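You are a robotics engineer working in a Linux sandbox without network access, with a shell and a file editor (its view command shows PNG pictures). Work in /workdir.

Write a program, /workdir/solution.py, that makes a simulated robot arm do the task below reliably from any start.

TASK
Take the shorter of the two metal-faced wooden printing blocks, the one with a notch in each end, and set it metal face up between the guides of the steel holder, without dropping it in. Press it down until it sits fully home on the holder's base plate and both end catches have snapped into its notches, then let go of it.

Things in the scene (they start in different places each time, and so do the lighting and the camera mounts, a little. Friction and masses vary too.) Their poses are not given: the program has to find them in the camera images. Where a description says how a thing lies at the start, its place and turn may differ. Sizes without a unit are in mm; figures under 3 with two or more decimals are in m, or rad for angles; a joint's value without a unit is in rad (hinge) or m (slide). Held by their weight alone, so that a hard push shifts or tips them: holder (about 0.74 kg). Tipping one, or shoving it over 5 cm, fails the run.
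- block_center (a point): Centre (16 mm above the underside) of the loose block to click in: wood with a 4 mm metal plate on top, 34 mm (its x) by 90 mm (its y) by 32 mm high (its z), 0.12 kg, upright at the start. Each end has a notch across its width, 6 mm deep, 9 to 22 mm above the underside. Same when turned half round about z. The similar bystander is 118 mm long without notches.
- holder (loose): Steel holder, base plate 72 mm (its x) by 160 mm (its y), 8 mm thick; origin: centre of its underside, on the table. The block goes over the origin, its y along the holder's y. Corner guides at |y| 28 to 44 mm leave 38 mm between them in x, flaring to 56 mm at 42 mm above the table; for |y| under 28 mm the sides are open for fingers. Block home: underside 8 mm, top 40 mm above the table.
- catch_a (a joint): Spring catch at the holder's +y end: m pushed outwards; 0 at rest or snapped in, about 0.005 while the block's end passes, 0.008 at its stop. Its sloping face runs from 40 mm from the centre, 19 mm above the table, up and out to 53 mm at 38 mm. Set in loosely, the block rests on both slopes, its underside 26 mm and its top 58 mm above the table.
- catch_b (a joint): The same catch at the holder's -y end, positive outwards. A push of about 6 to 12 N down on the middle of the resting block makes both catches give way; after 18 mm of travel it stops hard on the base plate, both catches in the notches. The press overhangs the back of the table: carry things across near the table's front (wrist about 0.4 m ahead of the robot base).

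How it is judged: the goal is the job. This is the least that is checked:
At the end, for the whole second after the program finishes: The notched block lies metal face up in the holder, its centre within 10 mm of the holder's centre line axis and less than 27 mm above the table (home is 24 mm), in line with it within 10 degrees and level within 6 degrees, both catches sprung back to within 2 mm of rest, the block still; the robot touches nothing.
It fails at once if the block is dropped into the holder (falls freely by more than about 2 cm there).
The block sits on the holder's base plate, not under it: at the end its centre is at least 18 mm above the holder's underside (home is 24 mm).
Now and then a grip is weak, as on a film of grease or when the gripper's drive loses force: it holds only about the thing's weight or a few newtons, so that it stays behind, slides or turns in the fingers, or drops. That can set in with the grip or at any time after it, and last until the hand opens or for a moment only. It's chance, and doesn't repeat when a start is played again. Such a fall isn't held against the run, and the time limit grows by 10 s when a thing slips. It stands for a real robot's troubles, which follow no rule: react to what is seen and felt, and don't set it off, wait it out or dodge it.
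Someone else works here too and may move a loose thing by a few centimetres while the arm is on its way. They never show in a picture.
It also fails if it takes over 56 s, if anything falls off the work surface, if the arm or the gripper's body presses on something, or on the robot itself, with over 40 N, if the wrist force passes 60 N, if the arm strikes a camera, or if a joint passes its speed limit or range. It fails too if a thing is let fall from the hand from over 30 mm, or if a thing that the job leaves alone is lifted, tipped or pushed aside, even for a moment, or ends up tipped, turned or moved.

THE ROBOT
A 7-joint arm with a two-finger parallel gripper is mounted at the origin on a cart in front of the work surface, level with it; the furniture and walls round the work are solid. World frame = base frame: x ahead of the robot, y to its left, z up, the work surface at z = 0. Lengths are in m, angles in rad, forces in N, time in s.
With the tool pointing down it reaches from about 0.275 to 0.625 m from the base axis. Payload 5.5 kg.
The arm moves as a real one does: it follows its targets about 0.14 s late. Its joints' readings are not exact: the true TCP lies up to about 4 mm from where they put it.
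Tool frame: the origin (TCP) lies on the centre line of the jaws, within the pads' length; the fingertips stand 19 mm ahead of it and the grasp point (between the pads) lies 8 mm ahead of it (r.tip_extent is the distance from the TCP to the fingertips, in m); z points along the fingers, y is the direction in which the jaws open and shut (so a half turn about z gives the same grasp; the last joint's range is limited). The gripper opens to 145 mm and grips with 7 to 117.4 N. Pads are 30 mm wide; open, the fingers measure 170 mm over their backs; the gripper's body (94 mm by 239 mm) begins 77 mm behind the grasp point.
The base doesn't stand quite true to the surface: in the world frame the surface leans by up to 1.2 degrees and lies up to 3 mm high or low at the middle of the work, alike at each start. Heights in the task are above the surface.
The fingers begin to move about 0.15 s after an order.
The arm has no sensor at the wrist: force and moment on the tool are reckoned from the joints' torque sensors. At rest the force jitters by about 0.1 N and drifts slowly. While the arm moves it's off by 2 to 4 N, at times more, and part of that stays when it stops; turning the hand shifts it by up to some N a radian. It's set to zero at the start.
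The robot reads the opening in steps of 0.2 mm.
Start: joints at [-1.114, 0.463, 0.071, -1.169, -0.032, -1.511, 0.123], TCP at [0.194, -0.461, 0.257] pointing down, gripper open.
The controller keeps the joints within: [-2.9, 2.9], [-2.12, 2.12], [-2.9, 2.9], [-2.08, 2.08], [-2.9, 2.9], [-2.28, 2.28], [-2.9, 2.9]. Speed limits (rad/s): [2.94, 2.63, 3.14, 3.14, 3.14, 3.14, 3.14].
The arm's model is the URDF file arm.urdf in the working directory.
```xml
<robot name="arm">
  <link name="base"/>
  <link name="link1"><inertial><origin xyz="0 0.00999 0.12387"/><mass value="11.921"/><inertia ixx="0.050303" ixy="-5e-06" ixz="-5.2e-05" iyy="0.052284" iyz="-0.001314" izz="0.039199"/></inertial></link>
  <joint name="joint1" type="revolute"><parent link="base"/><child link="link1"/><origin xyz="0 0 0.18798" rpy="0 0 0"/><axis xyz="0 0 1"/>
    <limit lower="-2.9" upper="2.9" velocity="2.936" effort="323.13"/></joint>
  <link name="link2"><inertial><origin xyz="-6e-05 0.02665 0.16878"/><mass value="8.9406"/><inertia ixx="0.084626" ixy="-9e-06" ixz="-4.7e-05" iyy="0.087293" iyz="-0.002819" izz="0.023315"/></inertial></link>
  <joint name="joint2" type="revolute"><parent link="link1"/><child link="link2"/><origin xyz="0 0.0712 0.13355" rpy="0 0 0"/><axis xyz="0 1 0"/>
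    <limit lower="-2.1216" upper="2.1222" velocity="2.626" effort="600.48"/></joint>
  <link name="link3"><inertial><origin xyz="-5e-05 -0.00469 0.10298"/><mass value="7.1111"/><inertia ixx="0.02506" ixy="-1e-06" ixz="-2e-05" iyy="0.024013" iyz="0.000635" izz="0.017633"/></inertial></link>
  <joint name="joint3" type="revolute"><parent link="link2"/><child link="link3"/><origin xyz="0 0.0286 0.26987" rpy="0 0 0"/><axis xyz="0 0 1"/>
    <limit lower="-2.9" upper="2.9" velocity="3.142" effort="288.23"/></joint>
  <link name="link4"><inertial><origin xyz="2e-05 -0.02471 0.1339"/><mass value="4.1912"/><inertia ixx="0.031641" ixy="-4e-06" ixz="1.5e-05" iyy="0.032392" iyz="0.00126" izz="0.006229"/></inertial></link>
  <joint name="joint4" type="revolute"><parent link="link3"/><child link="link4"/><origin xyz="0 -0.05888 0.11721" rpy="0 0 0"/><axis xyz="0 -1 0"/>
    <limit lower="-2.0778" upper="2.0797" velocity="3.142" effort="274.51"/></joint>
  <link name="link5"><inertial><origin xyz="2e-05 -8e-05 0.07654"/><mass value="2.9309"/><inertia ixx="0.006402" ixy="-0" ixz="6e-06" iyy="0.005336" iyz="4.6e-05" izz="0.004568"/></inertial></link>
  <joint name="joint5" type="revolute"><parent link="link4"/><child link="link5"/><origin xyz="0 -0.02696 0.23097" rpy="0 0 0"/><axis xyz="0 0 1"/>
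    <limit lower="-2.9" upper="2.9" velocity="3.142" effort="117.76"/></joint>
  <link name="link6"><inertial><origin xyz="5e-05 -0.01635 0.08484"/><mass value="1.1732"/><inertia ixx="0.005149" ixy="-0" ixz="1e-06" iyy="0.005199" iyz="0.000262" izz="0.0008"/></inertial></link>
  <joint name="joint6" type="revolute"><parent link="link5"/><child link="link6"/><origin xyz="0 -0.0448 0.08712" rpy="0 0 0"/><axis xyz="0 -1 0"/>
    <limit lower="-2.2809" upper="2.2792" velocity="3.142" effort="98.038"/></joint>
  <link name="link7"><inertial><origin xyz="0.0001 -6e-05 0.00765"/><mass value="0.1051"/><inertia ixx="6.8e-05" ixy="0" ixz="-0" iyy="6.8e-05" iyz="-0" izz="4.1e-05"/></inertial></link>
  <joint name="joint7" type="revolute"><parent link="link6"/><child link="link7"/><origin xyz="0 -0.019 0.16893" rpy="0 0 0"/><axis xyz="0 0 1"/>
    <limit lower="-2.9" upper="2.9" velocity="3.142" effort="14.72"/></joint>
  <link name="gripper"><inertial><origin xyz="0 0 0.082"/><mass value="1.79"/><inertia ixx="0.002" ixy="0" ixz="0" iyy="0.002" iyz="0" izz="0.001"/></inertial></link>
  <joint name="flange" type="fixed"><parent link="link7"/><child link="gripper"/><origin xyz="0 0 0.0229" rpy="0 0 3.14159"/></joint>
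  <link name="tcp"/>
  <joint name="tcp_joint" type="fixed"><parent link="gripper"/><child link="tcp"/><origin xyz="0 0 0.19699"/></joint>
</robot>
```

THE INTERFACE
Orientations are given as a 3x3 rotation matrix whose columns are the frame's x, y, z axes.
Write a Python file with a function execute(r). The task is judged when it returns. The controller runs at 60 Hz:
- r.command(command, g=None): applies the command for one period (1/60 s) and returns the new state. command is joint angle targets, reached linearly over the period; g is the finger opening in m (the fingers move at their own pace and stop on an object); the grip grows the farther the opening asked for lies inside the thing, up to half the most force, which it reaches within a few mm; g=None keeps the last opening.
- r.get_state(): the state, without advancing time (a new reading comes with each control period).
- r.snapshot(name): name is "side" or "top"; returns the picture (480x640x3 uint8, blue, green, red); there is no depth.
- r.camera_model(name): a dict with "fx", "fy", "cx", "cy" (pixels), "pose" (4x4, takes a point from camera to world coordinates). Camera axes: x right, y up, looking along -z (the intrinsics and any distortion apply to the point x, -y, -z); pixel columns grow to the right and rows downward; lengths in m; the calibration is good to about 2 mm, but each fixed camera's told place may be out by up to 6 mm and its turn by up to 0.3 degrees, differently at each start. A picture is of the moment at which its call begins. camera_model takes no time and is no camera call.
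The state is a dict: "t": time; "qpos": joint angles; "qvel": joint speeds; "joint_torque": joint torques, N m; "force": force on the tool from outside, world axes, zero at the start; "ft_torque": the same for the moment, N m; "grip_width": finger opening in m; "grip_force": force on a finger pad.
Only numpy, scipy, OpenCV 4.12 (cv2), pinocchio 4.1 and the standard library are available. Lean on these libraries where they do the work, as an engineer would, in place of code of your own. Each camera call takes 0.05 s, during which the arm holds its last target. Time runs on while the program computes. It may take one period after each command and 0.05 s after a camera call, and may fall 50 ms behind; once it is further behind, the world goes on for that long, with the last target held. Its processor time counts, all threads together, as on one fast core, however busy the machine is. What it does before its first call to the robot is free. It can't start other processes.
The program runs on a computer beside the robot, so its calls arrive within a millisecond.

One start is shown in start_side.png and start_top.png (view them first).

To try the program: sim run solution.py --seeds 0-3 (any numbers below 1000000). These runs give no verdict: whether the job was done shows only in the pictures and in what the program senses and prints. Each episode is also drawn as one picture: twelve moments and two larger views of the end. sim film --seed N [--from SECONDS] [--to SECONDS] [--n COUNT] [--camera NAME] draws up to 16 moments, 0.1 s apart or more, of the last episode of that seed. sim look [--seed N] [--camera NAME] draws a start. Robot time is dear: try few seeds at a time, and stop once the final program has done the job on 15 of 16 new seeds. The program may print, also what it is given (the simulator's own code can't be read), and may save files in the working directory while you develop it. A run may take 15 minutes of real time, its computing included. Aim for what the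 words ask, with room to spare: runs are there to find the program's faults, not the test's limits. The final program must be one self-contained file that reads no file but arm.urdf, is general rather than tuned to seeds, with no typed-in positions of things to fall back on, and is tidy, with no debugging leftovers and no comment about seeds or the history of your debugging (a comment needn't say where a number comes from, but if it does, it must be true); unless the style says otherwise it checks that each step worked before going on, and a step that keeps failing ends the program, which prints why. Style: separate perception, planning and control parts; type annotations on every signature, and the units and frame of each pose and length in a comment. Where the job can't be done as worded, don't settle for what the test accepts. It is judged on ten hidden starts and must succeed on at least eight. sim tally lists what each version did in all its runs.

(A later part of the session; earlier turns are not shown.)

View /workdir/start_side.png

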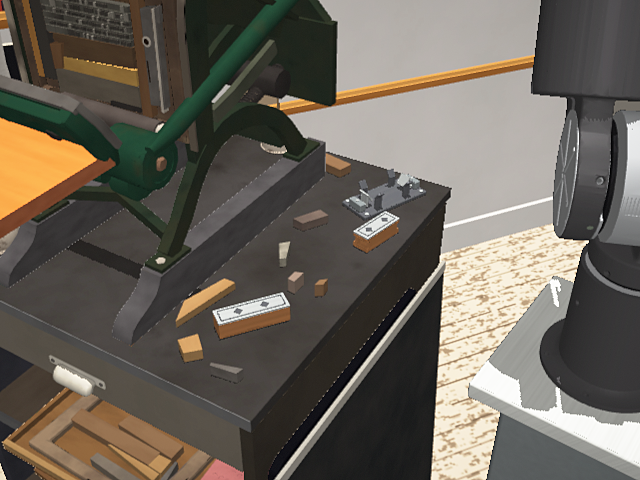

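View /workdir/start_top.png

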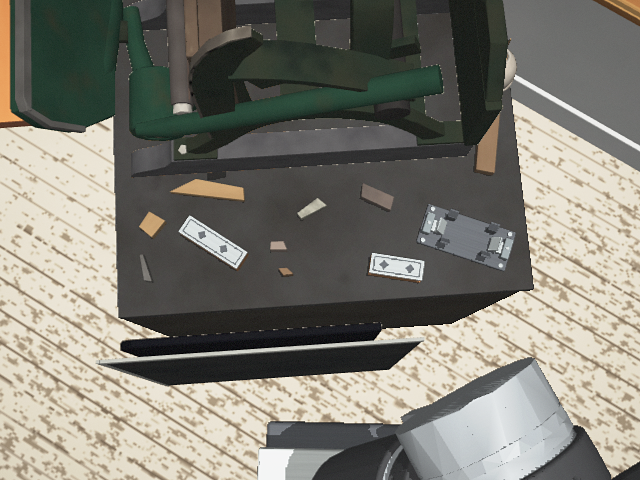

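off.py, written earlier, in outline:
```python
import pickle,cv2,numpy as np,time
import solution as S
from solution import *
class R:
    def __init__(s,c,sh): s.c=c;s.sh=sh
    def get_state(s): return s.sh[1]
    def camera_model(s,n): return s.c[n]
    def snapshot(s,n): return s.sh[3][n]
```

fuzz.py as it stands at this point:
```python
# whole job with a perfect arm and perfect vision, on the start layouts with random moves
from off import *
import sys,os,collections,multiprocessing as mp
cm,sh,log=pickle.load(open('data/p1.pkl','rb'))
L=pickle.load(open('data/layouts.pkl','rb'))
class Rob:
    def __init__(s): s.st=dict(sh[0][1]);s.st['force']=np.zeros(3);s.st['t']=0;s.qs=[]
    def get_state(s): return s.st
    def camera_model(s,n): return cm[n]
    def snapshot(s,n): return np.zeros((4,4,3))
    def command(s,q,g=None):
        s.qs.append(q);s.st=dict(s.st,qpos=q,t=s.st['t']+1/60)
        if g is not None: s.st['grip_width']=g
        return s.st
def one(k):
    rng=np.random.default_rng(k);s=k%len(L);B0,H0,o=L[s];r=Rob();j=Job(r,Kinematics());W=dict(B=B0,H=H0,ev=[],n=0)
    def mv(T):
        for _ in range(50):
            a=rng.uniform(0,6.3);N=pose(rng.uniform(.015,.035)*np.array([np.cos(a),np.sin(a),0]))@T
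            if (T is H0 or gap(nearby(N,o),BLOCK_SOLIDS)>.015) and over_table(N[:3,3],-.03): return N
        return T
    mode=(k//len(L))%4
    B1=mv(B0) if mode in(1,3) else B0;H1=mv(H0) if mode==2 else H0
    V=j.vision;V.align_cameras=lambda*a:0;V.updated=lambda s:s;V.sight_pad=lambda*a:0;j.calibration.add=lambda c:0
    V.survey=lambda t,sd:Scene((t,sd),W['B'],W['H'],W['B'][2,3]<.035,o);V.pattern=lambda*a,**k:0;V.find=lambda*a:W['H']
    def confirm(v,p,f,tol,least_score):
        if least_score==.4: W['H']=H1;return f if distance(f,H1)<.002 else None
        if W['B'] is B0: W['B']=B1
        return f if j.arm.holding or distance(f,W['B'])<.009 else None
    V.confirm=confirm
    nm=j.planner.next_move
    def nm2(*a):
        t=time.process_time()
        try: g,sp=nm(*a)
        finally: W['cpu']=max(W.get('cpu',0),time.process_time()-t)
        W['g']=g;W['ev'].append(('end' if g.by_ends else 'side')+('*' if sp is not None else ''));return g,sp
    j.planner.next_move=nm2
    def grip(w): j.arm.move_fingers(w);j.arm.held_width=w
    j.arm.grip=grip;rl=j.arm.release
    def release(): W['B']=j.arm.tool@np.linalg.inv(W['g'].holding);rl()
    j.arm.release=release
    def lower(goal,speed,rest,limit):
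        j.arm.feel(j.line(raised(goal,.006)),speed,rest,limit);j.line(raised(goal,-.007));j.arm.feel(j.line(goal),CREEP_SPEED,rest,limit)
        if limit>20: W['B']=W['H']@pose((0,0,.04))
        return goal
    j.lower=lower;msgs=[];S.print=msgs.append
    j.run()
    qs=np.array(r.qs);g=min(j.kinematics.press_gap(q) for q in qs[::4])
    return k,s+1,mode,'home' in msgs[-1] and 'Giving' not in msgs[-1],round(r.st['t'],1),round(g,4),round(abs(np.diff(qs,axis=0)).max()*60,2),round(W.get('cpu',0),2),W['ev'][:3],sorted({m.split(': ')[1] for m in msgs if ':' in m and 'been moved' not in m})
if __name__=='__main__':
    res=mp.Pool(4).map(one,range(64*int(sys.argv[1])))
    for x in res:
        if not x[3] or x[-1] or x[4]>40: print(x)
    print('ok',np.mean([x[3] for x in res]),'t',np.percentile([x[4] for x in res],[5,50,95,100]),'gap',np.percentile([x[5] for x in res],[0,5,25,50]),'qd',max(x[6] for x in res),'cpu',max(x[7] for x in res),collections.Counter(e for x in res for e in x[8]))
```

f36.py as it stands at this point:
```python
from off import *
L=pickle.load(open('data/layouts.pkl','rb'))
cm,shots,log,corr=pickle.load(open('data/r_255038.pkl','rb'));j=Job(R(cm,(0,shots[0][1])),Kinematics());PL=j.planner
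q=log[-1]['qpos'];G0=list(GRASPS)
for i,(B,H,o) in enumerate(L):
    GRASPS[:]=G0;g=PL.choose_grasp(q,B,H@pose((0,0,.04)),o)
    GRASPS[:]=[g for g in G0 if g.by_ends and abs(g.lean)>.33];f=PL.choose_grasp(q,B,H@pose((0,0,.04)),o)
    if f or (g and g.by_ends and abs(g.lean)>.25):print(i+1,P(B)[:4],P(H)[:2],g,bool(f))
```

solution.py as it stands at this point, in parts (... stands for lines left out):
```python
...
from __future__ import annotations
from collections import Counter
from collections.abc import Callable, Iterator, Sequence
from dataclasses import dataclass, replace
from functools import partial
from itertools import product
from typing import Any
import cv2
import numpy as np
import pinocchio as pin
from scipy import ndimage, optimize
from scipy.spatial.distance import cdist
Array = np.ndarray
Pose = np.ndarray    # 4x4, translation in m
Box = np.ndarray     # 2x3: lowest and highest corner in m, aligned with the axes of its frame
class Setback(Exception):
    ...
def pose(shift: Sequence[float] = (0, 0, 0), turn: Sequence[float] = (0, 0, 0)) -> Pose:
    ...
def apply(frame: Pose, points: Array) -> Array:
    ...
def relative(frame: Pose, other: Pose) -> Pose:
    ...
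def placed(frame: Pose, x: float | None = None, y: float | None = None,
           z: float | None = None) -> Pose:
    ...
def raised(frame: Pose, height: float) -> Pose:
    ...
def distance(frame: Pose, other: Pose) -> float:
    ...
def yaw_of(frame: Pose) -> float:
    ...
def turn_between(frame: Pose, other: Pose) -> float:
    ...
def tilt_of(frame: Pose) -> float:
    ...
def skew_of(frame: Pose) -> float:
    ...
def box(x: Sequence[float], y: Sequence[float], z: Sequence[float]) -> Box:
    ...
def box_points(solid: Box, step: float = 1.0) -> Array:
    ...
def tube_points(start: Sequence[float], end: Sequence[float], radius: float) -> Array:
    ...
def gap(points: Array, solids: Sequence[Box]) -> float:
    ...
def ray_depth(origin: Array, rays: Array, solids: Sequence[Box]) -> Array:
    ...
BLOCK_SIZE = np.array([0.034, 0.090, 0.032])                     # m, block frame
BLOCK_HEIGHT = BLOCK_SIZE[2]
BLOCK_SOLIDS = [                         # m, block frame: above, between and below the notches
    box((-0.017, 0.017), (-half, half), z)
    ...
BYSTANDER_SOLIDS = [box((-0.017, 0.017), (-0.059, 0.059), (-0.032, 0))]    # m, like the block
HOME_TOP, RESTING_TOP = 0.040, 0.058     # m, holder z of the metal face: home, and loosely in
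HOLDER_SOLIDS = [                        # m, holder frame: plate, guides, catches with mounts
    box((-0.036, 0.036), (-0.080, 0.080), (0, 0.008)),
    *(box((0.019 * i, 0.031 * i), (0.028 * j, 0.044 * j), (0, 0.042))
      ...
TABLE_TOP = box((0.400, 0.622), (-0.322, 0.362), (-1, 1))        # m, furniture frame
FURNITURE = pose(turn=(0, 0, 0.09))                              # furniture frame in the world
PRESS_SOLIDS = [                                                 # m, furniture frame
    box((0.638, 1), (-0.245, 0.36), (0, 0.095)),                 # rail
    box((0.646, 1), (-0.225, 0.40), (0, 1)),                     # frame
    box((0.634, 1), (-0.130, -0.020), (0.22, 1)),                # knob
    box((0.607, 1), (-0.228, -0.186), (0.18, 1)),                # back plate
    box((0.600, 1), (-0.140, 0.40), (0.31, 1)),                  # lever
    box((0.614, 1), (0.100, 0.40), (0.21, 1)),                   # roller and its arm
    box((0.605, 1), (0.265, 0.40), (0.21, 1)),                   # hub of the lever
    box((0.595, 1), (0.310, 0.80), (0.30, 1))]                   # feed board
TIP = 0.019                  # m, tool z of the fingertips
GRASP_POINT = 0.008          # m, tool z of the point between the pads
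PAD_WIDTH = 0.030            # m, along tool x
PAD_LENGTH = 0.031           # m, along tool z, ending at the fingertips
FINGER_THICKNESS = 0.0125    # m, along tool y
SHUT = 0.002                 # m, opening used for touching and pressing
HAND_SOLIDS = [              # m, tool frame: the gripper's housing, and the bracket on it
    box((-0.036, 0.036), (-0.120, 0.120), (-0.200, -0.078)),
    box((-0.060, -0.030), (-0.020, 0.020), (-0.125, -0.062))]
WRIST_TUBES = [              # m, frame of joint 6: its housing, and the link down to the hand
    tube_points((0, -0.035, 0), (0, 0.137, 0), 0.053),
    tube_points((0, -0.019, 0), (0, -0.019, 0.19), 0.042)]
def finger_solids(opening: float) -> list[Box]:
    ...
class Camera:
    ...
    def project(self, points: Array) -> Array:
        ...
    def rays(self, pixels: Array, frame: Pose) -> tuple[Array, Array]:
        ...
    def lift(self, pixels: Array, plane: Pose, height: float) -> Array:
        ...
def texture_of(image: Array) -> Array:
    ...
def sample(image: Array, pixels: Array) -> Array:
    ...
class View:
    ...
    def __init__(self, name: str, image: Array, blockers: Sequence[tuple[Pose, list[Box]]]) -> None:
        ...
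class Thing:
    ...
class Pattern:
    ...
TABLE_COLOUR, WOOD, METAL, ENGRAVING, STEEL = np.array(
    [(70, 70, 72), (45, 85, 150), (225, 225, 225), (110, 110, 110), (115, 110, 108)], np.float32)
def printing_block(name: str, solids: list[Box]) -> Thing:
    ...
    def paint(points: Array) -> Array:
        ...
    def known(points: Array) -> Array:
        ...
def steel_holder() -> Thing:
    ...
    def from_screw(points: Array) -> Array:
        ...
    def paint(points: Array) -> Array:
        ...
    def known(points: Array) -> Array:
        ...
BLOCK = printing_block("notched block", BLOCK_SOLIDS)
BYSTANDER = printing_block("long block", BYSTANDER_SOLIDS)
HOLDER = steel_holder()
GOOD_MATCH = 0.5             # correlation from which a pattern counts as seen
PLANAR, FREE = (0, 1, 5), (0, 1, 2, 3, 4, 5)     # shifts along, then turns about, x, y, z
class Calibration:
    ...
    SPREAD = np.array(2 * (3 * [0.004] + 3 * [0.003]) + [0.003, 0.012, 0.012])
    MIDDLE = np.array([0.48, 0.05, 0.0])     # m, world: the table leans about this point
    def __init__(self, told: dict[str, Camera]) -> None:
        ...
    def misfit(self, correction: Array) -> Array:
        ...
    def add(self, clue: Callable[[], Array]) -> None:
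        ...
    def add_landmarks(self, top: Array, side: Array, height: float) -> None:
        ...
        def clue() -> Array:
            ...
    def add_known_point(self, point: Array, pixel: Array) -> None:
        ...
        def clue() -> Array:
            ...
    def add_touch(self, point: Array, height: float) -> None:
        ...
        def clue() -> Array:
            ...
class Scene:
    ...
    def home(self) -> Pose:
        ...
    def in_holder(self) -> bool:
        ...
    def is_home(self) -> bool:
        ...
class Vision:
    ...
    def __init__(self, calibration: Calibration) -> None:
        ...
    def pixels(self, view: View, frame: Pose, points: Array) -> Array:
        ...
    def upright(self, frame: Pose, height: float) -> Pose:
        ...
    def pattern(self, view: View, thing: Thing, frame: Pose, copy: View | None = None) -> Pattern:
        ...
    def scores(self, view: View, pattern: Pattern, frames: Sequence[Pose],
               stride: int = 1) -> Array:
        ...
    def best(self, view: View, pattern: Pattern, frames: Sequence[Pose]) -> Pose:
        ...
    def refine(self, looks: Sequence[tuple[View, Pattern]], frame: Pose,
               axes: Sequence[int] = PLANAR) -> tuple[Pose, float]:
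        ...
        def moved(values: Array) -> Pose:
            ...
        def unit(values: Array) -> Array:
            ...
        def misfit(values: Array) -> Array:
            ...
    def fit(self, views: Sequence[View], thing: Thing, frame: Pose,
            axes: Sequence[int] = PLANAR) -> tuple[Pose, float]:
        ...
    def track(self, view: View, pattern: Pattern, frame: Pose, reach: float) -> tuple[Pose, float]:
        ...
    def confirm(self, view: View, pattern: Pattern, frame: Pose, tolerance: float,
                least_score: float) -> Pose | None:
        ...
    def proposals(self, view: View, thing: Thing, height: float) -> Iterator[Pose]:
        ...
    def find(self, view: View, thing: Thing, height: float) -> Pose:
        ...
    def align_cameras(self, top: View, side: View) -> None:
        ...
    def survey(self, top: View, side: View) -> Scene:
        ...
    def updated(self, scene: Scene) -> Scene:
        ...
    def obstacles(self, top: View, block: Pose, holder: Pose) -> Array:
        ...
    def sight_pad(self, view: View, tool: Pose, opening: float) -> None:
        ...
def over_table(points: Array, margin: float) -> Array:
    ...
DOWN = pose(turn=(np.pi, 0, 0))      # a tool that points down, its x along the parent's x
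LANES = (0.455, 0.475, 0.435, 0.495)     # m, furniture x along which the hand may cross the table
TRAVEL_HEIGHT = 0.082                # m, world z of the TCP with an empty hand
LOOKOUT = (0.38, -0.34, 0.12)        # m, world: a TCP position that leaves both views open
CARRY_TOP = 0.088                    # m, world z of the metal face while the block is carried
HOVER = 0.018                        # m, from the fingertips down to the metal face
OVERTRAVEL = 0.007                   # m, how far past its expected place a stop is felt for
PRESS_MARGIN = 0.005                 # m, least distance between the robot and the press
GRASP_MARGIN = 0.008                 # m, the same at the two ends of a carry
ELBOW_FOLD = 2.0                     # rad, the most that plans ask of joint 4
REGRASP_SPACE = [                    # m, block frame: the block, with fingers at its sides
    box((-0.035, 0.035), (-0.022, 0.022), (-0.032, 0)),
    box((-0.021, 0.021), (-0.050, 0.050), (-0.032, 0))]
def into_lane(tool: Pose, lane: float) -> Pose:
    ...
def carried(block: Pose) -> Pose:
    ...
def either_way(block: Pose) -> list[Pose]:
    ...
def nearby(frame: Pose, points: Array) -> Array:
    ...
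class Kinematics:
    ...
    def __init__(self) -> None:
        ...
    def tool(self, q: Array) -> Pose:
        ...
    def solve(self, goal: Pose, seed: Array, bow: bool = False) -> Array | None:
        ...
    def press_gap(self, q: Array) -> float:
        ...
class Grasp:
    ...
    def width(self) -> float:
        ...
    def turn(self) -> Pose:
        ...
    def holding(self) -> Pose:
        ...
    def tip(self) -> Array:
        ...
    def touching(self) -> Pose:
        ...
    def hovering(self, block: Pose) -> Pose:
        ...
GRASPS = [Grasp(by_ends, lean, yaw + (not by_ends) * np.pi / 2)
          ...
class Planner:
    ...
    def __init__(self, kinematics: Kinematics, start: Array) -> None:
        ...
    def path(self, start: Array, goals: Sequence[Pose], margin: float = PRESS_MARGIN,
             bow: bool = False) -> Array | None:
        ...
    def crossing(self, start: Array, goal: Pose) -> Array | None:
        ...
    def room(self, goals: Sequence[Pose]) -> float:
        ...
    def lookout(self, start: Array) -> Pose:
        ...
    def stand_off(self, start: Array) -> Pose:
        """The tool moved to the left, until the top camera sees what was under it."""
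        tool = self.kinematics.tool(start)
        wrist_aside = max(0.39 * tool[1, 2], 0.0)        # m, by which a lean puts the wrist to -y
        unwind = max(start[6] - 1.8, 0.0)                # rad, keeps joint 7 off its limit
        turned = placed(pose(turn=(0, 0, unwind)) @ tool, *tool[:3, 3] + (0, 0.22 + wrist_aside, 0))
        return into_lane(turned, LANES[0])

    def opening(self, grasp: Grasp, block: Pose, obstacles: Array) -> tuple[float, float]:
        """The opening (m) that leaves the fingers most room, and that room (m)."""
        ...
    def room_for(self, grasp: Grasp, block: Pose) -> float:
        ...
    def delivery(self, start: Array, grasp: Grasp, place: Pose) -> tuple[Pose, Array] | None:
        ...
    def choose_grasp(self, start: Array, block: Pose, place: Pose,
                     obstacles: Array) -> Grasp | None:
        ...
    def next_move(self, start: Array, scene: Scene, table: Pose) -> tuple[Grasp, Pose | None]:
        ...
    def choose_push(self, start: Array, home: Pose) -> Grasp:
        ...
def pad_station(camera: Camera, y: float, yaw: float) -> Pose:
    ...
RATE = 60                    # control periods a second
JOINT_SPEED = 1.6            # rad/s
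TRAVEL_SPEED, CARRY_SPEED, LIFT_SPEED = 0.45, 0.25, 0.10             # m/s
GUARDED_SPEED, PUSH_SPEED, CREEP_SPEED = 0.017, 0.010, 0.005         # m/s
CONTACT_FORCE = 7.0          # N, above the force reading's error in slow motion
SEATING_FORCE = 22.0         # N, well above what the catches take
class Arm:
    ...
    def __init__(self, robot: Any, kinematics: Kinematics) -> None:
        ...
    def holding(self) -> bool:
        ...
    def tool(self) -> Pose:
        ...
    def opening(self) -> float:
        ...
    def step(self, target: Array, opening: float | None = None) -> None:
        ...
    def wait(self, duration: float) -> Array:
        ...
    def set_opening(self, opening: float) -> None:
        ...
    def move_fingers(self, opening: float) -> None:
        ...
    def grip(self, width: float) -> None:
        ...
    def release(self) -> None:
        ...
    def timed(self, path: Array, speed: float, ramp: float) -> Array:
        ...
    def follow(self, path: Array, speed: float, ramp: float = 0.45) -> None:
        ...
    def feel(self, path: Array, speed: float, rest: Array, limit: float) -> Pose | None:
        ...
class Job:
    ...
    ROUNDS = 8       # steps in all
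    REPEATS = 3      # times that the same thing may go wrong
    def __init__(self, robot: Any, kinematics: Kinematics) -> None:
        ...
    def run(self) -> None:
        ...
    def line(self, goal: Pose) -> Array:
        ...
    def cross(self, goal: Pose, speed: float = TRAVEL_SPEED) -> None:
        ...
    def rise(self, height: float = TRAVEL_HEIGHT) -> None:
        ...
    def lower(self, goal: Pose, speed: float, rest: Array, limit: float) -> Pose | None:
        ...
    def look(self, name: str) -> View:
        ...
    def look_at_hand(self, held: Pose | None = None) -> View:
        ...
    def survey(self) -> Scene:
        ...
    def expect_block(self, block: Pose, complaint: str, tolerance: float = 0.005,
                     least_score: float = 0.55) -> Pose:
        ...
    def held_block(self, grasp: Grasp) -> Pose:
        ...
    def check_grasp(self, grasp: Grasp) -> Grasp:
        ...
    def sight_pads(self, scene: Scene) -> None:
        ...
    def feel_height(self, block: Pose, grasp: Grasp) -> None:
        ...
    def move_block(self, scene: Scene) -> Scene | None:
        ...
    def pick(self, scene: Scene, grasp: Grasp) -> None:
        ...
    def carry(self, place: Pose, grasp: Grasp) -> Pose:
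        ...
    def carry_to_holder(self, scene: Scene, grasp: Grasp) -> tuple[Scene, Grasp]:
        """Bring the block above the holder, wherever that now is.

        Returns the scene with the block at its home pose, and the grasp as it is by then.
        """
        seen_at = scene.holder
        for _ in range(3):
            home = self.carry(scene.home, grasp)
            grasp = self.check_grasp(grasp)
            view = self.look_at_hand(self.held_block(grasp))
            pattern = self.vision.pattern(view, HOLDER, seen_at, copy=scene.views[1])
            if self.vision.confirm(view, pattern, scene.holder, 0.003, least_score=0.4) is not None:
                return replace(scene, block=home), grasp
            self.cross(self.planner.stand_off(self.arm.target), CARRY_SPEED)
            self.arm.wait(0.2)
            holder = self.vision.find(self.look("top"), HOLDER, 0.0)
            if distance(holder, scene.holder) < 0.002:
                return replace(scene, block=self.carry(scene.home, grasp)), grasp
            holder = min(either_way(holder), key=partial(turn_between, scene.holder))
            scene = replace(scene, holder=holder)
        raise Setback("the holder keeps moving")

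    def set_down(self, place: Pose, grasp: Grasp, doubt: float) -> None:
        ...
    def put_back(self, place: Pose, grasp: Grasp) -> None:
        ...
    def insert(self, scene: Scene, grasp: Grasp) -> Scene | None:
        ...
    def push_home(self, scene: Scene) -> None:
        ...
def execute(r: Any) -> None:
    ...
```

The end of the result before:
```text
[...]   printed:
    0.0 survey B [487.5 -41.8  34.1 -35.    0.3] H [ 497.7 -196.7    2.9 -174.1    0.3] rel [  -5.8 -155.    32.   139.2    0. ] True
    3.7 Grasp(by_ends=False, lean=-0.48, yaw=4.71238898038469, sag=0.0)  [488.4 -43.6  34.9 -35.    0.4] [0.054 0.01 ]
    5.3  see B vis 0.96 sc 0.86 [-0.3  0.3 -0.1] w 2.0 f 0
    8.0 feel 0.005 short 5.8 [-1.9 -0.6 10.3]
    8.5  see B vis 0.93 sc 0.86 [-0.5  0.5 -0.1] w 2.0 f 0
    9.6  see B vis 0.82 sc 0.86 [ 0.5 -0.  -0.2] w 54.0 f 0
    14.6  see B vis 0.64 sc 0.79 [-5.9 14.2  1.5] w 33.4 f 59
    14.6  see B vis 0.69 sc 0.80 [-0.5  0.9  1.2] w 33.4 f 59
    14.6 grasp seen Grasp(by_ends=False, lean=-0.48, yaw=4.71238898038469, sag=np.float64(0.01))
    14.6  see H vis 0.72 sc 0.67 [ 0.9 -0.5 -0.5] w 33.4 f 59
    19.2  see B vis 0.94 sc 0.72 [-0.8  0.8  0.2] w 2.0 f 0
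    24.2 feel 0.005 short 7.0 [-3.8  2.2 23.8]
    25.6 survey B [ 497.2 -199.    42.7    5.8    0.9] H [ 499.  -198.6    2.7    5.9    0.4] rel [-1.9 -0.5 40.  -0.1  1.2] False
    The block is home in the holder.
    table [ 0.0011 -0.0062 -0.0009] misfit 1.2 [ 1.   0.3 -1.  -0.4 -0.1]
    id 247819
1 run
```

```bash
cd /workdir && md5sum solution.py && sim run solution.py --seeds 400-403 | grep -v drawn
```

```text
667761b5916655e7f5b113c1143f8c62  solution.py
seed 400: ran (24.16 s, 1.06 s of it while the program computed)
  peaks (forces smoothed over 0.04 s; joint_speed as a share of its limit): {'wrist_N': 22.89, 'joint_speed': 0.51}
  printed:
    The block is home in the holder.
seed 401: ran (32.74 s, 1.38 s of it while the program computed)
  peaks (forces smoothed over 0.04 s; joint_speed as a share of its limit): {'wrist_N': 24.78, 'joint_speed': 0.51}; upsets: ['block was moved 19 mm at 2.9 s']
  printed:
    Setback at 6.4 s: the block has been moved.
    The block is home in the holder.
seed 402: ran (31.97 s, 1.25 s of it while the program computed)
  peaks (forces smoothed over 0.04 s; joint_speed as a share of its limit): {'wrist_N': 23.94, 'joint_speed': 0.51}; upsets: ['block was moved 20 mm at 3.0 s']
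  printed:
    Setback at 7.2 s: the block has been moved.
    The block is home in the holder.
seed 403: ran (31.37 s, 1.52 s of it while the program computed)
  peaks (forces smoothed over 0.04 s; joint_speed as a share of its limit): {'wrist_N': 23.2, 'joint_speed': 0.51}; upsets: ['block was moved 28 mm at 1.9 s']
  printed:
    Setback at 5.3 s: the block has been moved.
    The block is home in the holder.
4 run
```

```bash
cd /workdir && sim run solution.py --seeds 404-407 | grep -v drawn
```

```text
seed 404: stopped at 56.00 s: out of time (56.0 s, 1.61 s of it while the program computed)
  peaks (forces smoothed over 0.04 s; joint_speed as a share of its limit): {'wrist_N': 22.99, 'joint_speed': 0.51}; upsets: ['block was moved 27 mm at 2.1 s']
  printed:
    Setback at 6.1 s: the block has been moved.
    Setback at 36.2 s: the holder keeps moving.
seed 405: ran (26.38 s, 1.12 s of it while the program computed)
  peaks (forces smoothed over 0.04 s; joint_speed as a share of its limit): {'wrist_N': 18.37, 'joint_speed': 0.51}
  printed:
    The block is home in the holder.
seed 406: ran (28.08 s, 1.13 s of it while the program computed)
  peaks (forces smoothed over 0.04 s; joint_speed as a share of its limit): {'wrist_N': 24.07, 'joint_speed': 0.51}
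  printed:
    The block is home in the holder.
seed 407: ran (24.05 s, 0.9 s of it while the program computed)
  peaks (forces smoothed over 0.04 s; joint_speed as a share of its limit): {'wrist_N': 22.26, 'joint_speed': 0.51}
  printed:
    The block is home in the holder.
4 run
```

```bash
cd /workdir && ./go 404
```

```text
seed 404: stopped at 56.00 s: out of time (56.0 s, 1.62 s of it while the program computed)
  peaks (forces smoothed over 0.04 s; joint_speed as a share of its limit): {'wrist_N': 22.82, 'joint_speed': 0.51}; upsets: ['block was moved 27 mm at 2.0 s']
  printed:
    0.0 survey B [452.5  26.9  33.2 178.4   0.2] H [ 497.9 -174.5    2.1    2.5    0.2] rel [-36.4 203.   32.  175.8   0. ] True
    3.8 Grasp(by_ends=True, lean=0, yaw=3.141592653589793, sag=0.0)  [456.7  25.9  34.3 178.3   0.4] [0.11 0.01]
    6.1  see B vis 0.85 sc 0.11 [ 6.2 -3.9 -0. ] w 2.0 f 0
    Setback at 6.1 s: the block has been moved.
    7.9 survey B [475.6   7.2  34.4  -1.7   0.4] H [ 501.8 -175.1    3.8 -177.6    0.4] rel [  18.4 -183.    32.   175.8    0. ] True
    7.9 Grasp(by_ends=True, lean=0, yaw=0.0, sag=0.0)  [475.6   7.2  34.4  -1.7   0.4] [0.11 0.01]
    10.1  see B vis 0.85 sc 0.89 [-0.   0.4  0.1] w 2.0 f 0
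    12.5 feel 0.005 short 7.2 [-1.5  0.7 15.5]
    13.0  see B vis 0.83 sc 0.89 [-1.4 -0.2  0.2] w 2.0 f 0
    14.2  see B vis 0.88 sc 0.88 [ 0.1 -0.1 -0. ] w 110.0 f 0
    17.8  see B vis 0.65 sc 0.89 [ 0.5 -0.4  0.3] w 89.7 f 59
    19.6  see B vis 0.58 sc 0.83 [1.  0.3 0.5] w 89.7 f 59
    19.6  see H vis 0.79 sc 0.39 [ 1.7 -2.  -0.1] w 89.7 f 59
    23.2  see B vis 0.61 sc 0.82 [1.  0.1 0.5] w 89.7 f 59
    23.2  see H vis 0.80 sc 0.40 [ 5.1 -1.4  2.3] w 89.7 f 59
    26.9  see B vis 0.58 sc 0.83 [1.  0.3 0.5] w 89.7 f 59
    26.9  see H vis 0.79 sc 0.39 [ 2.  -1.6 -0.1] w 89.7 f 59
    35.7 feel 0.005 short 0.9 [-2.7  1.7 21.3]
    Setback at 36.2 s: the holder keeps moving.
    38.3 survey B [474.    7.   34.6 178.5   0.4] H [ 501.9 -174.8    4.  -177.6    0.4] rel [  20.3 -182.5   32.    -3.9    0. ] True
    38.3 Grasp(by_ends=True, lean=0, yaw=3.141592653589793, sag=0.0)  [474.    7.   34.6 178.5   0.4] [0.11 0.01]
    41.1  see B vis 0.88 sc 0.88 [-0.  -0.4  0. ] w 110.0 f 0
    44.7  see B vis 0.65 sc 0.88 [-0.6  0.5  0.3] w 89.7 f 59
    46.5  see B vis 0.58 sc 0.83 [-1.1 -0.2  0.5] w 89.7 f 59
    46.5  see H vis 0.79 sc 0.39 [ 1.8 -2.  -0.1] w 89.7 f 59
    50.1  see B vis 0.60 sc 0.82 [-1.1 -0.1  0.6] w 89.7 f 59
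    50.1  see H vis 0.80 sc 0.39 [ 4.3 -1.9  1.4] w 89.7 f 59
    55.1 feel 0.017 short 4.5 [-4.  -0.4  9.7]
    table [ 0.0023 -0.0073 -0.0022] misfit 1.2 [ 1.2 -0.6 -1.2  0.4  0. ]
    id 276858
seed 404 drawn, picture: /workdir/pics/film_63_404.png
1 run
```

```bash
cd /workdir && cat > hv.py <<'E'
from off import *
import sys
cm,shots,log,corr=pickle.load(open(f'data/r_276858.pkl','rb'));j=Job(R(cm,(0,shots[0][1])),Kinematics());j.calibration.misfit(corr);V=j.vision
ims=[]
H0=V.find(View('top',shots[0][2],[]),HOLDER,0)
for n,st,im,b in shots:
    v=View(n,im,b)
    if n=='top':
        try: H=V.find(v,HOLDER,0);print('%.1f'%st['t'],P(H),V.fit([v],HOLDER,H)[1],V.fit([v],HOLDER,H0)[1],P(V.fit([v],HOLDER,H0)[0]))
        except Setback as e: print(e)
    if (n=='top' and 7<st['t']<27) or (n=='side' and (7<st['t']<8.5 or 19<st['t']<24)):
        c=V.pixels(v,H0,np.zeros(3)).astype(int);x=cv2.resize(im[c[1]-45:c[1]+35,c[0]-60:c[0]+60],None,fx=4,fy=4,interpolation=cv2.INTER_CUBIC);x=cv2.convertScaleAbs(x,alpha=1.7);cv2.putText(x,'%s %.1f'%(n,st['t']),(5,20),0,.7,(0,255,255));ims.append(x)
while len(ims)%3: ims.append(ims[0]*0)
cv2.imwrite('z.png',np.vstack([np.hstack(ims[i:i+3]) for i in range(0,len(ims),3)]))
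E
python3 hv.py
```

View /workdir/z.png

```text
0.0 [   0.502    -0.1748    0.004  -177.5447    0.4376] 0.8389507428054136 0.8389507428054136 [   0.5017   -0.1749    0.004  -177.5461    0.4376]
7.9 [   0.502    -0.1749    0.004  -177.5601    0.4376] 0.8225105190076428 0.8265995480812998 [   0.5016   -0.1749    0.004  -177.582     0.4376]
21.4 [ 0.5051 -0.1742  0.004  -0.1323  0.4376] 0.6176012605173037 0.4981836683067879 [   0.5015   -0.1754    0.004  -177.2351    0.4376]
25.0 [ 0.5021 -0.1743  0.004   2.1709  0.4376] 0.7095240655159717 0.6989192887321236 [   0.5018   -0.1744    0.004  -177.6749    0.4376]
28.6 [ 0.5042 -0.1743  0.004   0.5747  0.4376] 0.629448043335202 0.516787813723454 [   0.5016   -0.1753    0.004  -177.3659    0.4376]
38.3 [   0.5015   -0.1749    0.004  -177.5956    0.4376] 0.8374511954417024 0.836522113031781 [   0.5016   -0.1749    0.004  -177.584     0.4376]
48.2 [ 0.5043 -0.1744  0.004   0.5002  0.4376] 0.6438136337396742 0.4824559943655249 [   0.5016   -0.1753    0.004  -177.2927    0.4376]
51.9 [ 0.5031 -0.1743  0.004   1.755   0.4376] 0.7028897828542304 0.7030991603899218 [   0.5025   -0.1747    0.004  -178.1905    0.4376]
```

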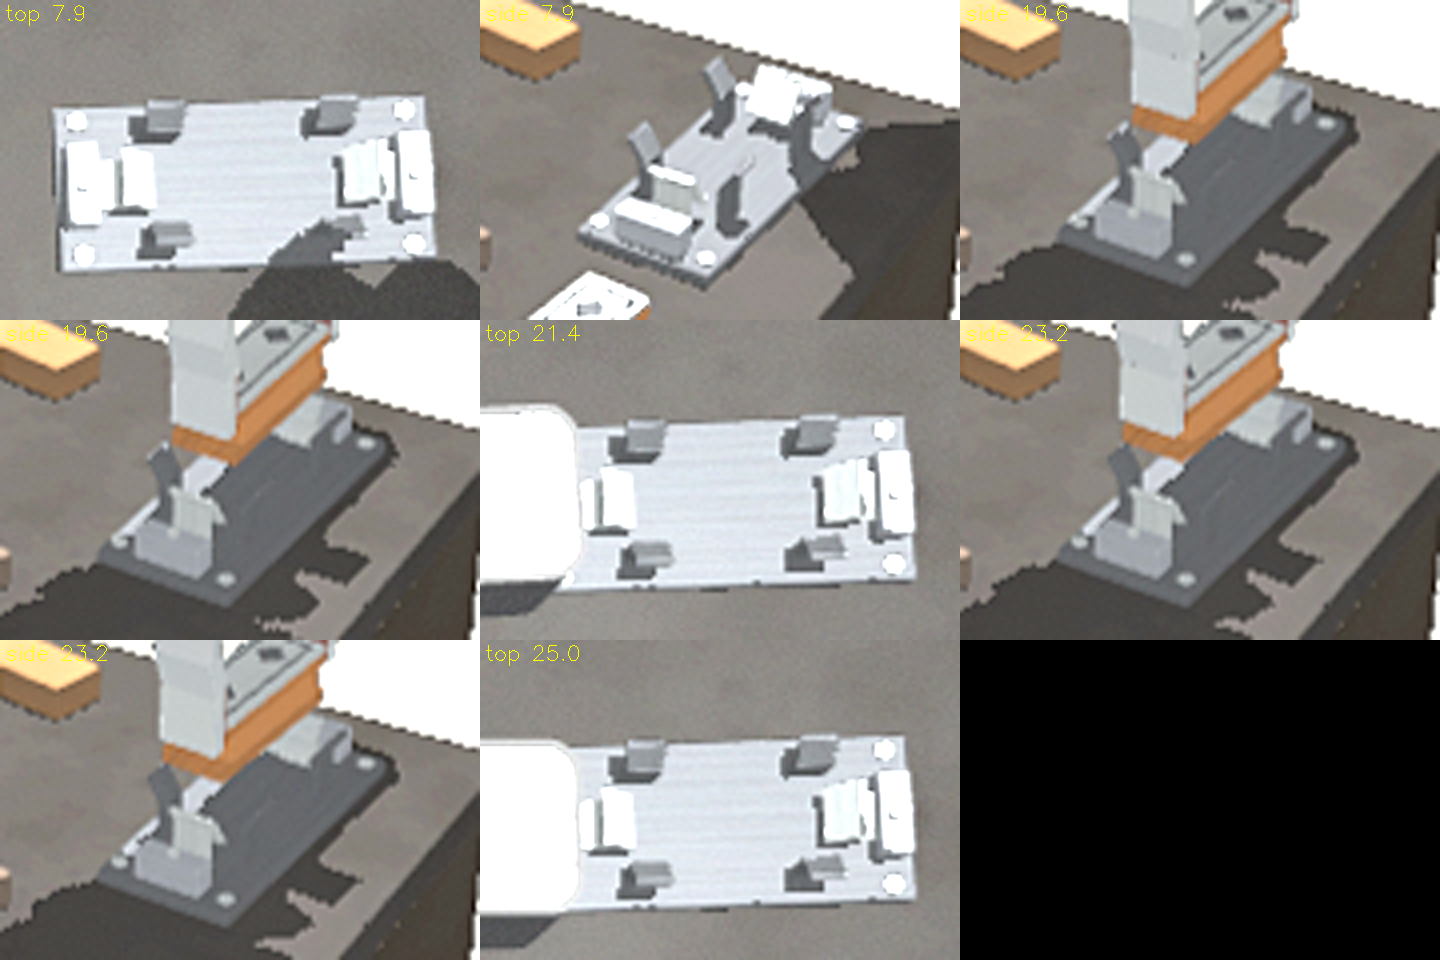

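```bash
cd /workdir && cat > hv2.py <<'E'
from off import *
import glob,os,multiprocessing as mp
def one(f):
    cm,shots,log,corr=pickle.load(open(f,'rb'));j=Job(R(cm,(0,shots[0][1])),Kinematics());j.calibration.misfit(corr);V=j.vision
    ref=None;out=None
    for i,(n,st,im,b) in enumerate(shots):
        if n=='top' and i+1<len(shots) and shots[i+1][0]=='side' and not shots[i+1][3]: top=View('top',im,[]);ref=View('side',shots[i+1][2],[])
        if n=='side' and len(b)==2:
            v=View(n,im,b);H=V.find(top,HOLDER,0);out=f[7:13]
            for name,p in(('copy',V.pattern(v,HOLDER,H,copy=ref)),('drawn',V.pattern(v,HOLDER,H))):
                a,s=V.track(v,p,H,.01);d=distance(a,H)
                worst=0
                for ang in np.arange(0,6.28,.52):
                  for r in(.015,.022,.03):
                    G=H@pose((r*np.cos(ang),r*np.sin(ang),0));a2,s2=V.track(v,p,G,.01)
                    if distance(a2,G)<.004 and turn_between(a2,G)<.08: worst=max(worst,s2)
                out+='  %s vis %.2f sc %.2f d %.1f false %.2f'%(name,p.share,s,d*1000,worst)
            return out
with mp.Pool(4) as p:
    for o in p.map(one,sorted(glob.glob('data/r_*.pkl'),key=os.path.getmtime)):
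        if o:print(o)
E
OMP_NUM_THREADS=1 python3 hv2.py
```

```text
multiprocessing.pool.RemoteTraceback: 
"""
Traceback (most recent call last):
  File "/workdir/hv2.py", line 7, in one
    if n=='top' and i+1<len(shots) and shots[i+1][0]=='side' and not shots[i+1][3]: top=View('top',im,[]);ref=View('side',shots[i+1][2],[])
                                                                     ~~~~~~~~~~^^^
ValueError: The truth value of an array with more than one element is ambiguous. Use a.any() or a.all()
"""

The above exception was the direct cause of the following exception:

Traceback (most recent call last):
  File "/workdir/hv2.py", line 20, in <module>
    for o in p.map(one,sorted(glob.glob('data/r_*.pkl'),key=os.path.getmtime)):
             ~~~~~^^^^^^^^^^^^^^^^^^^^^^^^^^^^^^^^^^^^^^^^^^^^^^^^^^^^^^^^^^^^
ValueError: The truth value of an array with more than one element is ambiguous. Use a.any() or a.all()
```

```bash
cd /workdir && sed -i 's/^    ref=None;out=None/    ref=None;out=None\n    if not isinstance(shots[0][3],list) or len(corr)!=15: return/' hv2.py && OMP_NUM_THREADS=1 python3 hv2.py
```

```text
277578  copy vis 0.69 sc 0.61 d 1.1 false 0.26  drawn vis 0.99 sc 0.83 d 0.8 false 0.51
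278006  copy vis 0.85 sc 0.61 d 1.1 false 0.06  drawn vis 1.00 sc 0.79 d 0.8 false 0.58
249232  copy vis 0.87 sc 0.71 d 0.7 false 0.07  drawn vis 1.00 sc 0.72 d 2.7 false 0.62
258478  copy vis 0.79 sc 0.76 d 0.4 false 0.22  drawn vis 0.99 sc 0.87 d 0.9 false 0.60
246787  copy vis 0.88 sc 0.81 d 0.6 false 0.18  drawn vis 1.00 sc 0.84 d 0.4 false 0.63
264076  copy vis 0.74 sc 0.68 d 0.3 false 0.22  drawn vis 1.00 sc 0.83 d 0.9 false 0.54
284296  copy vis 0.82 sc 0.76 d 0.7 false 0.15  drawn vis 1.00 sc 0.80 d 1.0 false 0.59
253228  copy vis 0.73 sc 0.78 d 0.5 false 0.24  drawn vis 0.96 sc 0.69 d 1.4 false 0.37
253131  copy vis 0.85 sc 0.56 d 1.3 false 0.18  drawn vis 1.00 sc 0.69 d 0.9 false 0.53
244220  copy vis 0.80 sc 0.86 d 0.2 false 0.19  drawn vis 1.00 sc 0.80 d 1.1 false 0.55
254580  copy vis 0.73 sc 0.87 d 0.3 false 0.25  drawn vis 1.00 sc 0.83 d 0.7 false 0.38
264846  copy vis 0.80 sc 0.62 d 0.6 false 0.22  drawn vis 1.00 sc 0.80 d 1.1 false 0.53
257091  copy vis 0.85 sc 0.86 d 0.3 false 0.27  drawn vis 1.00 sc 0.89 d 0.7 false 0.69
256603  copy vis 0.83 sc 0.60 d 1.6 false 0.00  drawn vis 1.00 sc 0.73 d 0.5 false 0.57
254563  copy vis 0.78 sc 0.93 d 0.2 false 0.19  drawn vis 1.00 sc 0.77 d 1.2 false 0.54
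284063  copy vis 0.77 sc 0.83 d 0.3 false 0.15  drawn vis 1.00 sc 0.84 d 0.8 false 0.43
248869  copy vis 0.82 sc 0.85 d 0.4 false 0.17  drawn vis 1.00 sc 0.82 d 1.4 false 0.51
260733  copy vis 0.87 sc 0.74 d 0.6 false 0.22  drawn vis 1.00 sc 0.85 d 0.2 false 0.41
252007  copy vis 0.76 sc 0.79 d 0.3 false 0.29  drawn vis 1.00 sc 0.81 d 1.2 false 0.35
249072  copy vis 0.82 sc 0.68 d 0.6 false 0.22  drawn vis 1.00 sc 0.83 d 1.2 false 0.50
252023  copy vis 0.81 sc 0.76 d 0.5 false 0.24  drawn vis 1.00 sc 0.84 d 0.9 false 0.00
254190  copy vis 0.77 sc 0.50 d 2.1 false 0.12  drawn vis 1.00 sc 0.76 d 0.8 false 0.56
247819  copy vis 0.72 sc 0.67 d 1.1 false 0.22  drawn vis 1.00 sc 0.79 d 1.1 false 0.33
276858  copy vis 0.79 sc 0.39 d 2.6 false 0.13  drawn vis 1.00 sc 0.61 d 1.2 false 0.49
```

```bash
cd /workdir && python3 - <<'E'
s=open('solution.py').read()
def rep(a,b):
    global s
    assert s.count(a)==1,a
    s=s.replace(a,b)
rep('''        wrist_aside = max(0.39 * tool[1, 2], 0.0)        # m, by which a lean puts the wrist to -y
        unwind = max(start[6] - 1.8, 0.0)                # rad, keeps joint 7 off its limit
        turned = placed(pose(turn=(0, 0, unwind)) @ tool, *tool[:3, 3] + (0, 0.22 + wrist_aside, 0))
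        return into_lane(turned, LANES[0])
''','''        unwind = max(start[6] - 1.8, 0.0)                # rad, keeps joint 7 off its limit
        turned = placed(pose(turn=(0, 0, unwind)) @ tool, *tool[:3, 3])
        # By how much (m) the hand's long side, or the wrist in a lean, stands out towards -y.
        overhang = max(0.10 * abs(turned[1, 1]), 0.39 * turned[1, 2])
        return into_lane(placed(turned, y=tool[1, 3] + 0.22 + overhang), LANES[0])
''')
rep("pattern, scene.holder, 0.003, least_score=0.4) is not None:","pattern, scene.holder, 0.004, least_score=0.34) is not None:")
open('solution.py','w').write(s)
E
awk 'length>100' solution.py; sed -i 's/least_score==.4:/least_score==.34:/' fuzz.py
cat > so.py <<'E'
from off import *
L=pickle.load(open('data/layouts.pkl','rb'))
cm,shots,log,corr=pickle.load(open('data/r_255038.pkl','rb'));j=Job(R(cm,(0,shots[0][1])),Kinematics());PL=j.planner;K=j.kinematics;cam=j.calibration.cameras['top']
q0=log[-1]['qpos'];res=[]
for i,(B,H,o) in enumerate(L):
    home=H@pose((0,0,.04));g=PL.choose_grasp(q0,B,home,o)
    if g is None: continue
    q=PL.delivery(PL.crossing(q0,carried(B)@g.holding)[-1],g,home)[1][-1]
    p=PL.crossing(q,PL.stand_off(q))
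    if p is None: print(i,'no path',g);continue
    T=K.tool(p[-1]);pts=np.concatenate([apply(T,K.hand),*(apply(K.data.oMi[6].homogeneous,t) for t in WRIST_TUBES)])
    sh=cam.lift(cam.project(pts),np.eye(4),.008)
    res.append((round(1000*gap(apply(np.linalg.inv(H),sh),HOLDER_SOLIDS[:1])),g.by_ends,g.lean,round(T[1,3],2),bool(PL.delivery(p[-1],g,home))))
print(sorted(res)[:12],max(r[3] for r in res),all(r[4] for r in res))
E
OMP_NUM_THREADS=1 python3 so.py | sed 's/np.float64//g'; OMP_NUM_THREADS=1 python3 fuzz.py 4 | cut -c1-170
```

```text
            if self.vision.confirm(view, pattern, scene.holder, 0.004, least_score=0.34) is not None:
[(39, False, -0.38, (0.16), True), (42, False, 0.14, (0.08), True), (42, True, -0.36, (0.12), True), (43, False, -0.48, (0.21), True), (46, False, -0.56, (0.25), True), (47, False, -0.28, (0.13), True), (50, False, 0.38, (0.16), True), (51, False, -0.56, (0.24), True), (52, False, 0.14, (0.08), True), (53, False, 0.28, (0.13), True), (54, False, -0.38, (0.17), True), (56, False, -0.14, (0.1), True)] 0.34 True
(66, 3, 1, False, 8.5, np.float64(0.0155), np.float64(1.6), 6.73, ['end'], ['no grasp leaves room for the hand at both the block and the holder.'])
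(93, 30, 1, False, 6.9, np.float64(0.0201), np.float64(1.6), 4.7, ['side'], ['no grasp leaves room for the hand at both the block and the holder.'])
(112, 49, 1, True, 43.6, np.float64(0.016), np.float64(1.6), 1.68, ['end', 'side*', 'end'], [])
(130, 3, 2, True, 48.6, np.float64(0.0124), np.float64(1.6), 0.2, ['end', 'end'], ['this grasp has no room where the block is to go.'])
(132, 5, 2, True, 49.5, np.float64(0.0156), np.float64(1.6), 0.2, ['side', 'end'], ['this grasp has no room where the block is to go.'])
(167, 40, 2, True, 42.2, np.float64(0.0263), np.float64(1.6), 0.24, ['side', 'side'], ['this grasp has no room where the block is to go.'])
(179, 52, 2, True, 45.0, np.float64(0.0206), np.float64(1.6), 0.29, ['side', 'side'], ['this grasp has no room where the block is to go.'])
(184, 57, 2, True, 47.4, np.float64(0.0209), np.float64(1.6), 0.21, ['side', 'end'], ['this grasp has no room where the block is to go.'])
(188, 61, 2, True, 61.0, np.float64(0.0142), np.float64(1.6), 0.9, ['side', 'side*', 'end'], ['this grasp has no room where the block is to go.'])
(194, 3, 3, False, 8.5, np.float64(0.0155), np.float64(1.6), 5.32, ['end'], ['no grasp leaves room for the hand at both the block and the holder.'])
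(198, 7, 3, True, 44.6, np.float64(0.007), np.float64(1.6), 1.66, ['end', 'side*', 'side'], [])
(211, 20, 3, False, 6.6, np.float64(0.0265), np.float64(1.6), 4.64, ['side'], ['no grasp leaves room for the hand at both the block and the holder.'])
ok 0.984375 t [21.775 27.65  33.125 61.   ] gap [0.0064 0.0099 0.0166 0.0211] qd 1.6 cpu 6.73 Counter({'end': 217, 'side': 169, 'side*': 3})
```

```bash
cd /workdir && python3 - <<'E'
s=open('solution.py').read()
a='''            if self.vision.confirm(view, pattern, scene.holder, 0.004, least_score=0.34) is not None:
'''
assert a in s
s=s.replace(a,'''            unmoved = self.vision.confirm(view, pattern, scene.holder, 0.004, least_score=0.34)
            if unmoved is not None:
''')
open('solution.py','w').write(s)
E
cat > mg.py <<'E'
from off import *
import glob,os,multiprocessing as mp
def one(f):
    cm,shots,log,corr=pickle.load(open(f,'rb'))
    if not isinstance(shots[0][3],list): return
    j=Job(R(cm,(0,shots[0][1])),Kinematics());j.calibration.misfit(corr);V=j.vision;j.calibration.add=lambda c:0
    pads=[];o=cv2.minMaxLoc
    def mm(m): x=o(m);pads.append(round(x[1],2));return x
    cv2.minMaxLoc=mm
    for n,st,im,b in shots[2:4]: V.sight_pad(View(n,im,[]),j.kinematics.tool(st['qpos']),st['grip_width'])
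    cv2.minMaxLoc=o;out=f[7:13]+' pads %s'%pads
    for i,(n,st,im,b) in enumerate(shots[:-1]):
        if n=='top' and shots[i+1][0]=='side' and not shots[i+1][3]:
            t,s=View('top',im,[]),View('side',shots[i+1][2],[])
            try:
                sc=V.survey(t,s);r=relative(sc.holder,sc.block)
                out+=' | H %.2f B %.2f %.2f'%(V.fit([t],HOLDER,sc.holder)[1],V.fit([t],BLOCK,sc.block)[1],V.fit([s],BLOCK,sc.block)[1])
                if sc.in_holder(): out+=' end %.1f y %.1f'%(1000*(r[2,3]+abs(r[2,1])*.045),1000*r[1,3])
            except Setback as e: out+=' | '+str(e)
    return out
with mp.Pool(4) as p:
    for o in p.map(one,sorted(glob.glob('data/r_*.pkl'),key=os.path.getmtime)):
        if o:print(o)
E
OMP_NUM_THREADS=1 python3 mg.py
cat > inj3.py <<'E'

_ch=Job.carry_to_holder;_cf=Vision.confirm;_M={'n':0}
def _ch2(s,scene,g):
    _M['true']=scene.holder;x=_ch(s,replace(scene,holder=pose((-.012,.016,0))@scene.holder),g);print(_t(),'refound',_P(relative(scene.holder,x[0].holder)));return x
_pt=Vision.pattern
def _pt2(s,v,th,f,copy=None): return _pt(s,v,th,_M['true'] if copy is not None else f,copy)
Job.carry_to_holder=_ch2;Vision.pattern=_pt2
E
cat solution.py dbg.py inj3.py > devA.py; sim run devA.py --seeds 404 | grep -v drawn
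```

```text
277578 pads [0.94, 0.94] | H 0.88 B 0.90 0.87 | H 0.88 B 0.79 0.69 end 41.8 y -0.7
278006 pads [0.93, 0.94] | H 0.91 B 0.90 0.93 | H 0.92 B 0.90 0.91 | H 0.91 B 0.79 0.65 end 40.3 y 1.5
249232 pads [0.94, 0.94] | H 0.86 B 0.89 0.89 | H 0.85 B 0.82 0.67 end 40.7 y -1.4
258478 pads [0.93, 0.93] | H 0.91 B 0.92 0.90 | H 0.90 B 0.78 0.66 end 41.3 y -0.1
246787 pads [0.92, 0.93] | H 0.87 B 0.93 0.91 | H 0.87 B 0.75 0.62 end 40.6 y 1.2
264076 pads [0.92, 0.94] | H 0.88 B 0.91 0.89 | H 0.88 B 0.91 0.90 | H 0.89 B 0.77 0.62 end 41.6 y 0.2
284296 pads [0.93, 0.93] | H 0.85 B 0.89 0.88 | H 0.85 B 0.89 0.89 | H 0.85 B 0.89 0.89 | H 0.86 B 0.82 0.65 end 40.3 y -0.6
253228 pads [0.91, 0.94] | H 0.89 B 0.92 0.88 | H 0.89 B 0.92 0.88 | H 0.88 B 0.79 0.64 end 41.0 y 1.1
253131 pads [0.93, 0.95] | H 0.85 B 0.89 0.89 | H 0.76 B 0.77 0.63 end 40.1 y 0.0
244220 pads [0.92, 0.94] | H 0.88 B 0.93 0.91 | H 0.84 B 0.78 0.66 end 42.1 y 1.0
254580 pads [0.93, 0.94] | H 0.85 B 0.90 0.92 | H 0.83 B 0.83 0.65 end 44.0 y 4.9 | H 0.85 B 0.80 0.61 end 40.4 y -1.2
264846 pads [0.94, 0.95] | H 0.84 B 0.90 0.87 | H 0.85 B 0.90 0.87 | H 0.83 B 0.76 0.61 end 40.0 y -0.3
257091 pads [0.93, 0.94] | H 0.88 B 0.91 0.92 | H 0.90 B 0.82 0.67 end 41.0 y -0.1
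256603 pads [0.93, 0.93] | H 0.90 B 0.91 0.91 | H 0.90 B 0.91 0.91 | H 0.88 B 0.79 0.64 end 40.7 y 0.9
254563 pads [0.92, 0.93] | H 0.84 B 0.93 0.89 | H 0.83 B 0.93 0.89 | H 0.84 B 0.81 0.61 end 39.9 y -1.7
284063 pads [0.87, 0.94] | H 0.87 B 0.90 0.87 | H 0.88 B 0.80 0.61 end 41.6 y -1.1
248869 pads [0.92, 0.94] | H 0.90 B 0.92 0.92 | H 0.94 B 0.92 0.90 | H 0.93 B 0.82 0.71 end 39.9 y 1.1
255038 pads [0.9, 0.94] | H 0.89 B 0.88 0.84 | H 0.87 B 0.87 0.82 | H 0.86 B 0.87 0.82 | H 0.87 B 0.87 0.82
260733 pads [0.91, 0.94] | H 0.90 B 0.93 0.91 | H 0.89 B 0.80 0.64 end 41.2 y -0.7
252007 pads [0.93, 0.95] | H 0.83 B 0.92 0.85 | H 0.84 B 0.92 0.83 | H 0.83 B 0.79 0.59 end 40.3 y -0.6
249072 pads [0.92, 0.94] | H 0.79 B 0.92 0.88 | H 0.79 B 0.91 0.89 | H 0.79 B 0.77 0.62 end 41.5 y 1.0
252023 pads [0.94, 0.94] | H 0.86 B 0.92 0.90 | H 0.86 B 0.93 0.90 | H 0.88 B 0.82 0.68 end 40.5 y -0.6
254190 pads [0.93, 0.94] | H 0.88 B 0.89 0.89 | H 0.88 B 0.92 0.90 | H 0.88 B 0.90 0.90 | H 0.85 B 0.76 0.63 end 41.4 y -0.5
247819 pads [0.93, 0.94] | H 0.86 B 0.91 0.88 | H 0.87 B 0.79 0.63 end 41.0 y -0.5
276858 pads [0.93, 0.94] | H 0.84 B 0.89 0.89 | H 0.83 B 0.87 0.89 | H 0.84 B 0.89 0.90
seed 404: ran (36.4 s, 1.52 s of it while the program computed)
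  peaks (forces smoothed over 0.04 s; joint_speed as a share of its limit): {'wrist_N': 26.48, 'joint_speed': 0.51}; upsets: ['block was moved 27 mm at 2.0 s']
  printed:
    0.0 survey B [452.5  26.9  33.2 178.4   0.2] H [ 497.9 -174.5    2.1    2.5    0.2] rel [-36.4 203.   32.  175.8   0. ] True
    3.8 Grasp(by_ends=True, lean=0, yaw=3.141592653589793, sag=0.0)  [456.8  25.9  34.2 178.3   0.4] [0.11 0.01]
    6.0  see B vis 0.85 sc 0.11 [ 6.2 -4.1 -0.2] w 2.0 f 0
    Setback at 6.0 s: the block has been moved.
    7.9 survey B [475.6   7.2  34.4 178.3   0.4] H [ 501.8 -175.1    3.8 -177.6    0.4] rel [  18.5 -183.    32.    -4.1    0. ] True
    7.9 Grasp(by_ends=True, lean=0, yaw=3.141592653589793, sag=0.0)  [475.6   7.2  34.4 178.3   0.4] [0.11 0.01]
    10.1  see B vis 0.85 sc 0.89 [ 0.  -0.4  0.1] w 2.0 f 0
    12.4 feel 0.005 short 7.2 [-1.4  0.9 16.6]
    12.9  see B vis 0.83 sc 0.89 [1.4 0.  0.3] w 2.0 f 0
    14.2  see B vis 0.88 sc 0.88 [-0.   0.3 -0. ] w 110.0 f 0
    17.8  see B vis 0.65 sc 0.89 [-0.7  0.5  0.5] w 89.7 f 59
    19.4  see B vis 0.58 sc 0.83 [-1.2  0.2  0.8] w 89.7 f 59
    19.4  see H vis 0.69 sc 0.42 [-9.6 14.7 -0.7] w 89.7 f 59
    23.9  see B vis 0.58 sc 0.82 [-1.2 -0.2  0.7] w 89.7 f 59
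    23.9  see H vis 0.77 sc 0.39 [ 2. -2.  0.] w 89.7 f 59
    23.9 refound [-0.2 -0.   0.  -0.2  0. ]
    27.9  see B vis 0.94 sc 0.74 [-0.2 -1.8  0.4] w 2.0 f 0
    33.2 feel 0.005 short 5.7 [-5.   0.5 23.3]
    34.7 survey B [ 500.  -177.2   45.  -177.8    0.6] H [ 501.7 -178.3    4.  -177.4    0.4] rel [ 1.6 -0.9 41.  -0.3  0.4] False
    The block is home in the holder.
    table [ 0.0023 -0.0072 -0.0021] misfit 1.2 [ 1.1 -0.5 -1.1  0.4  0. ]
    id 276858
1 run
```

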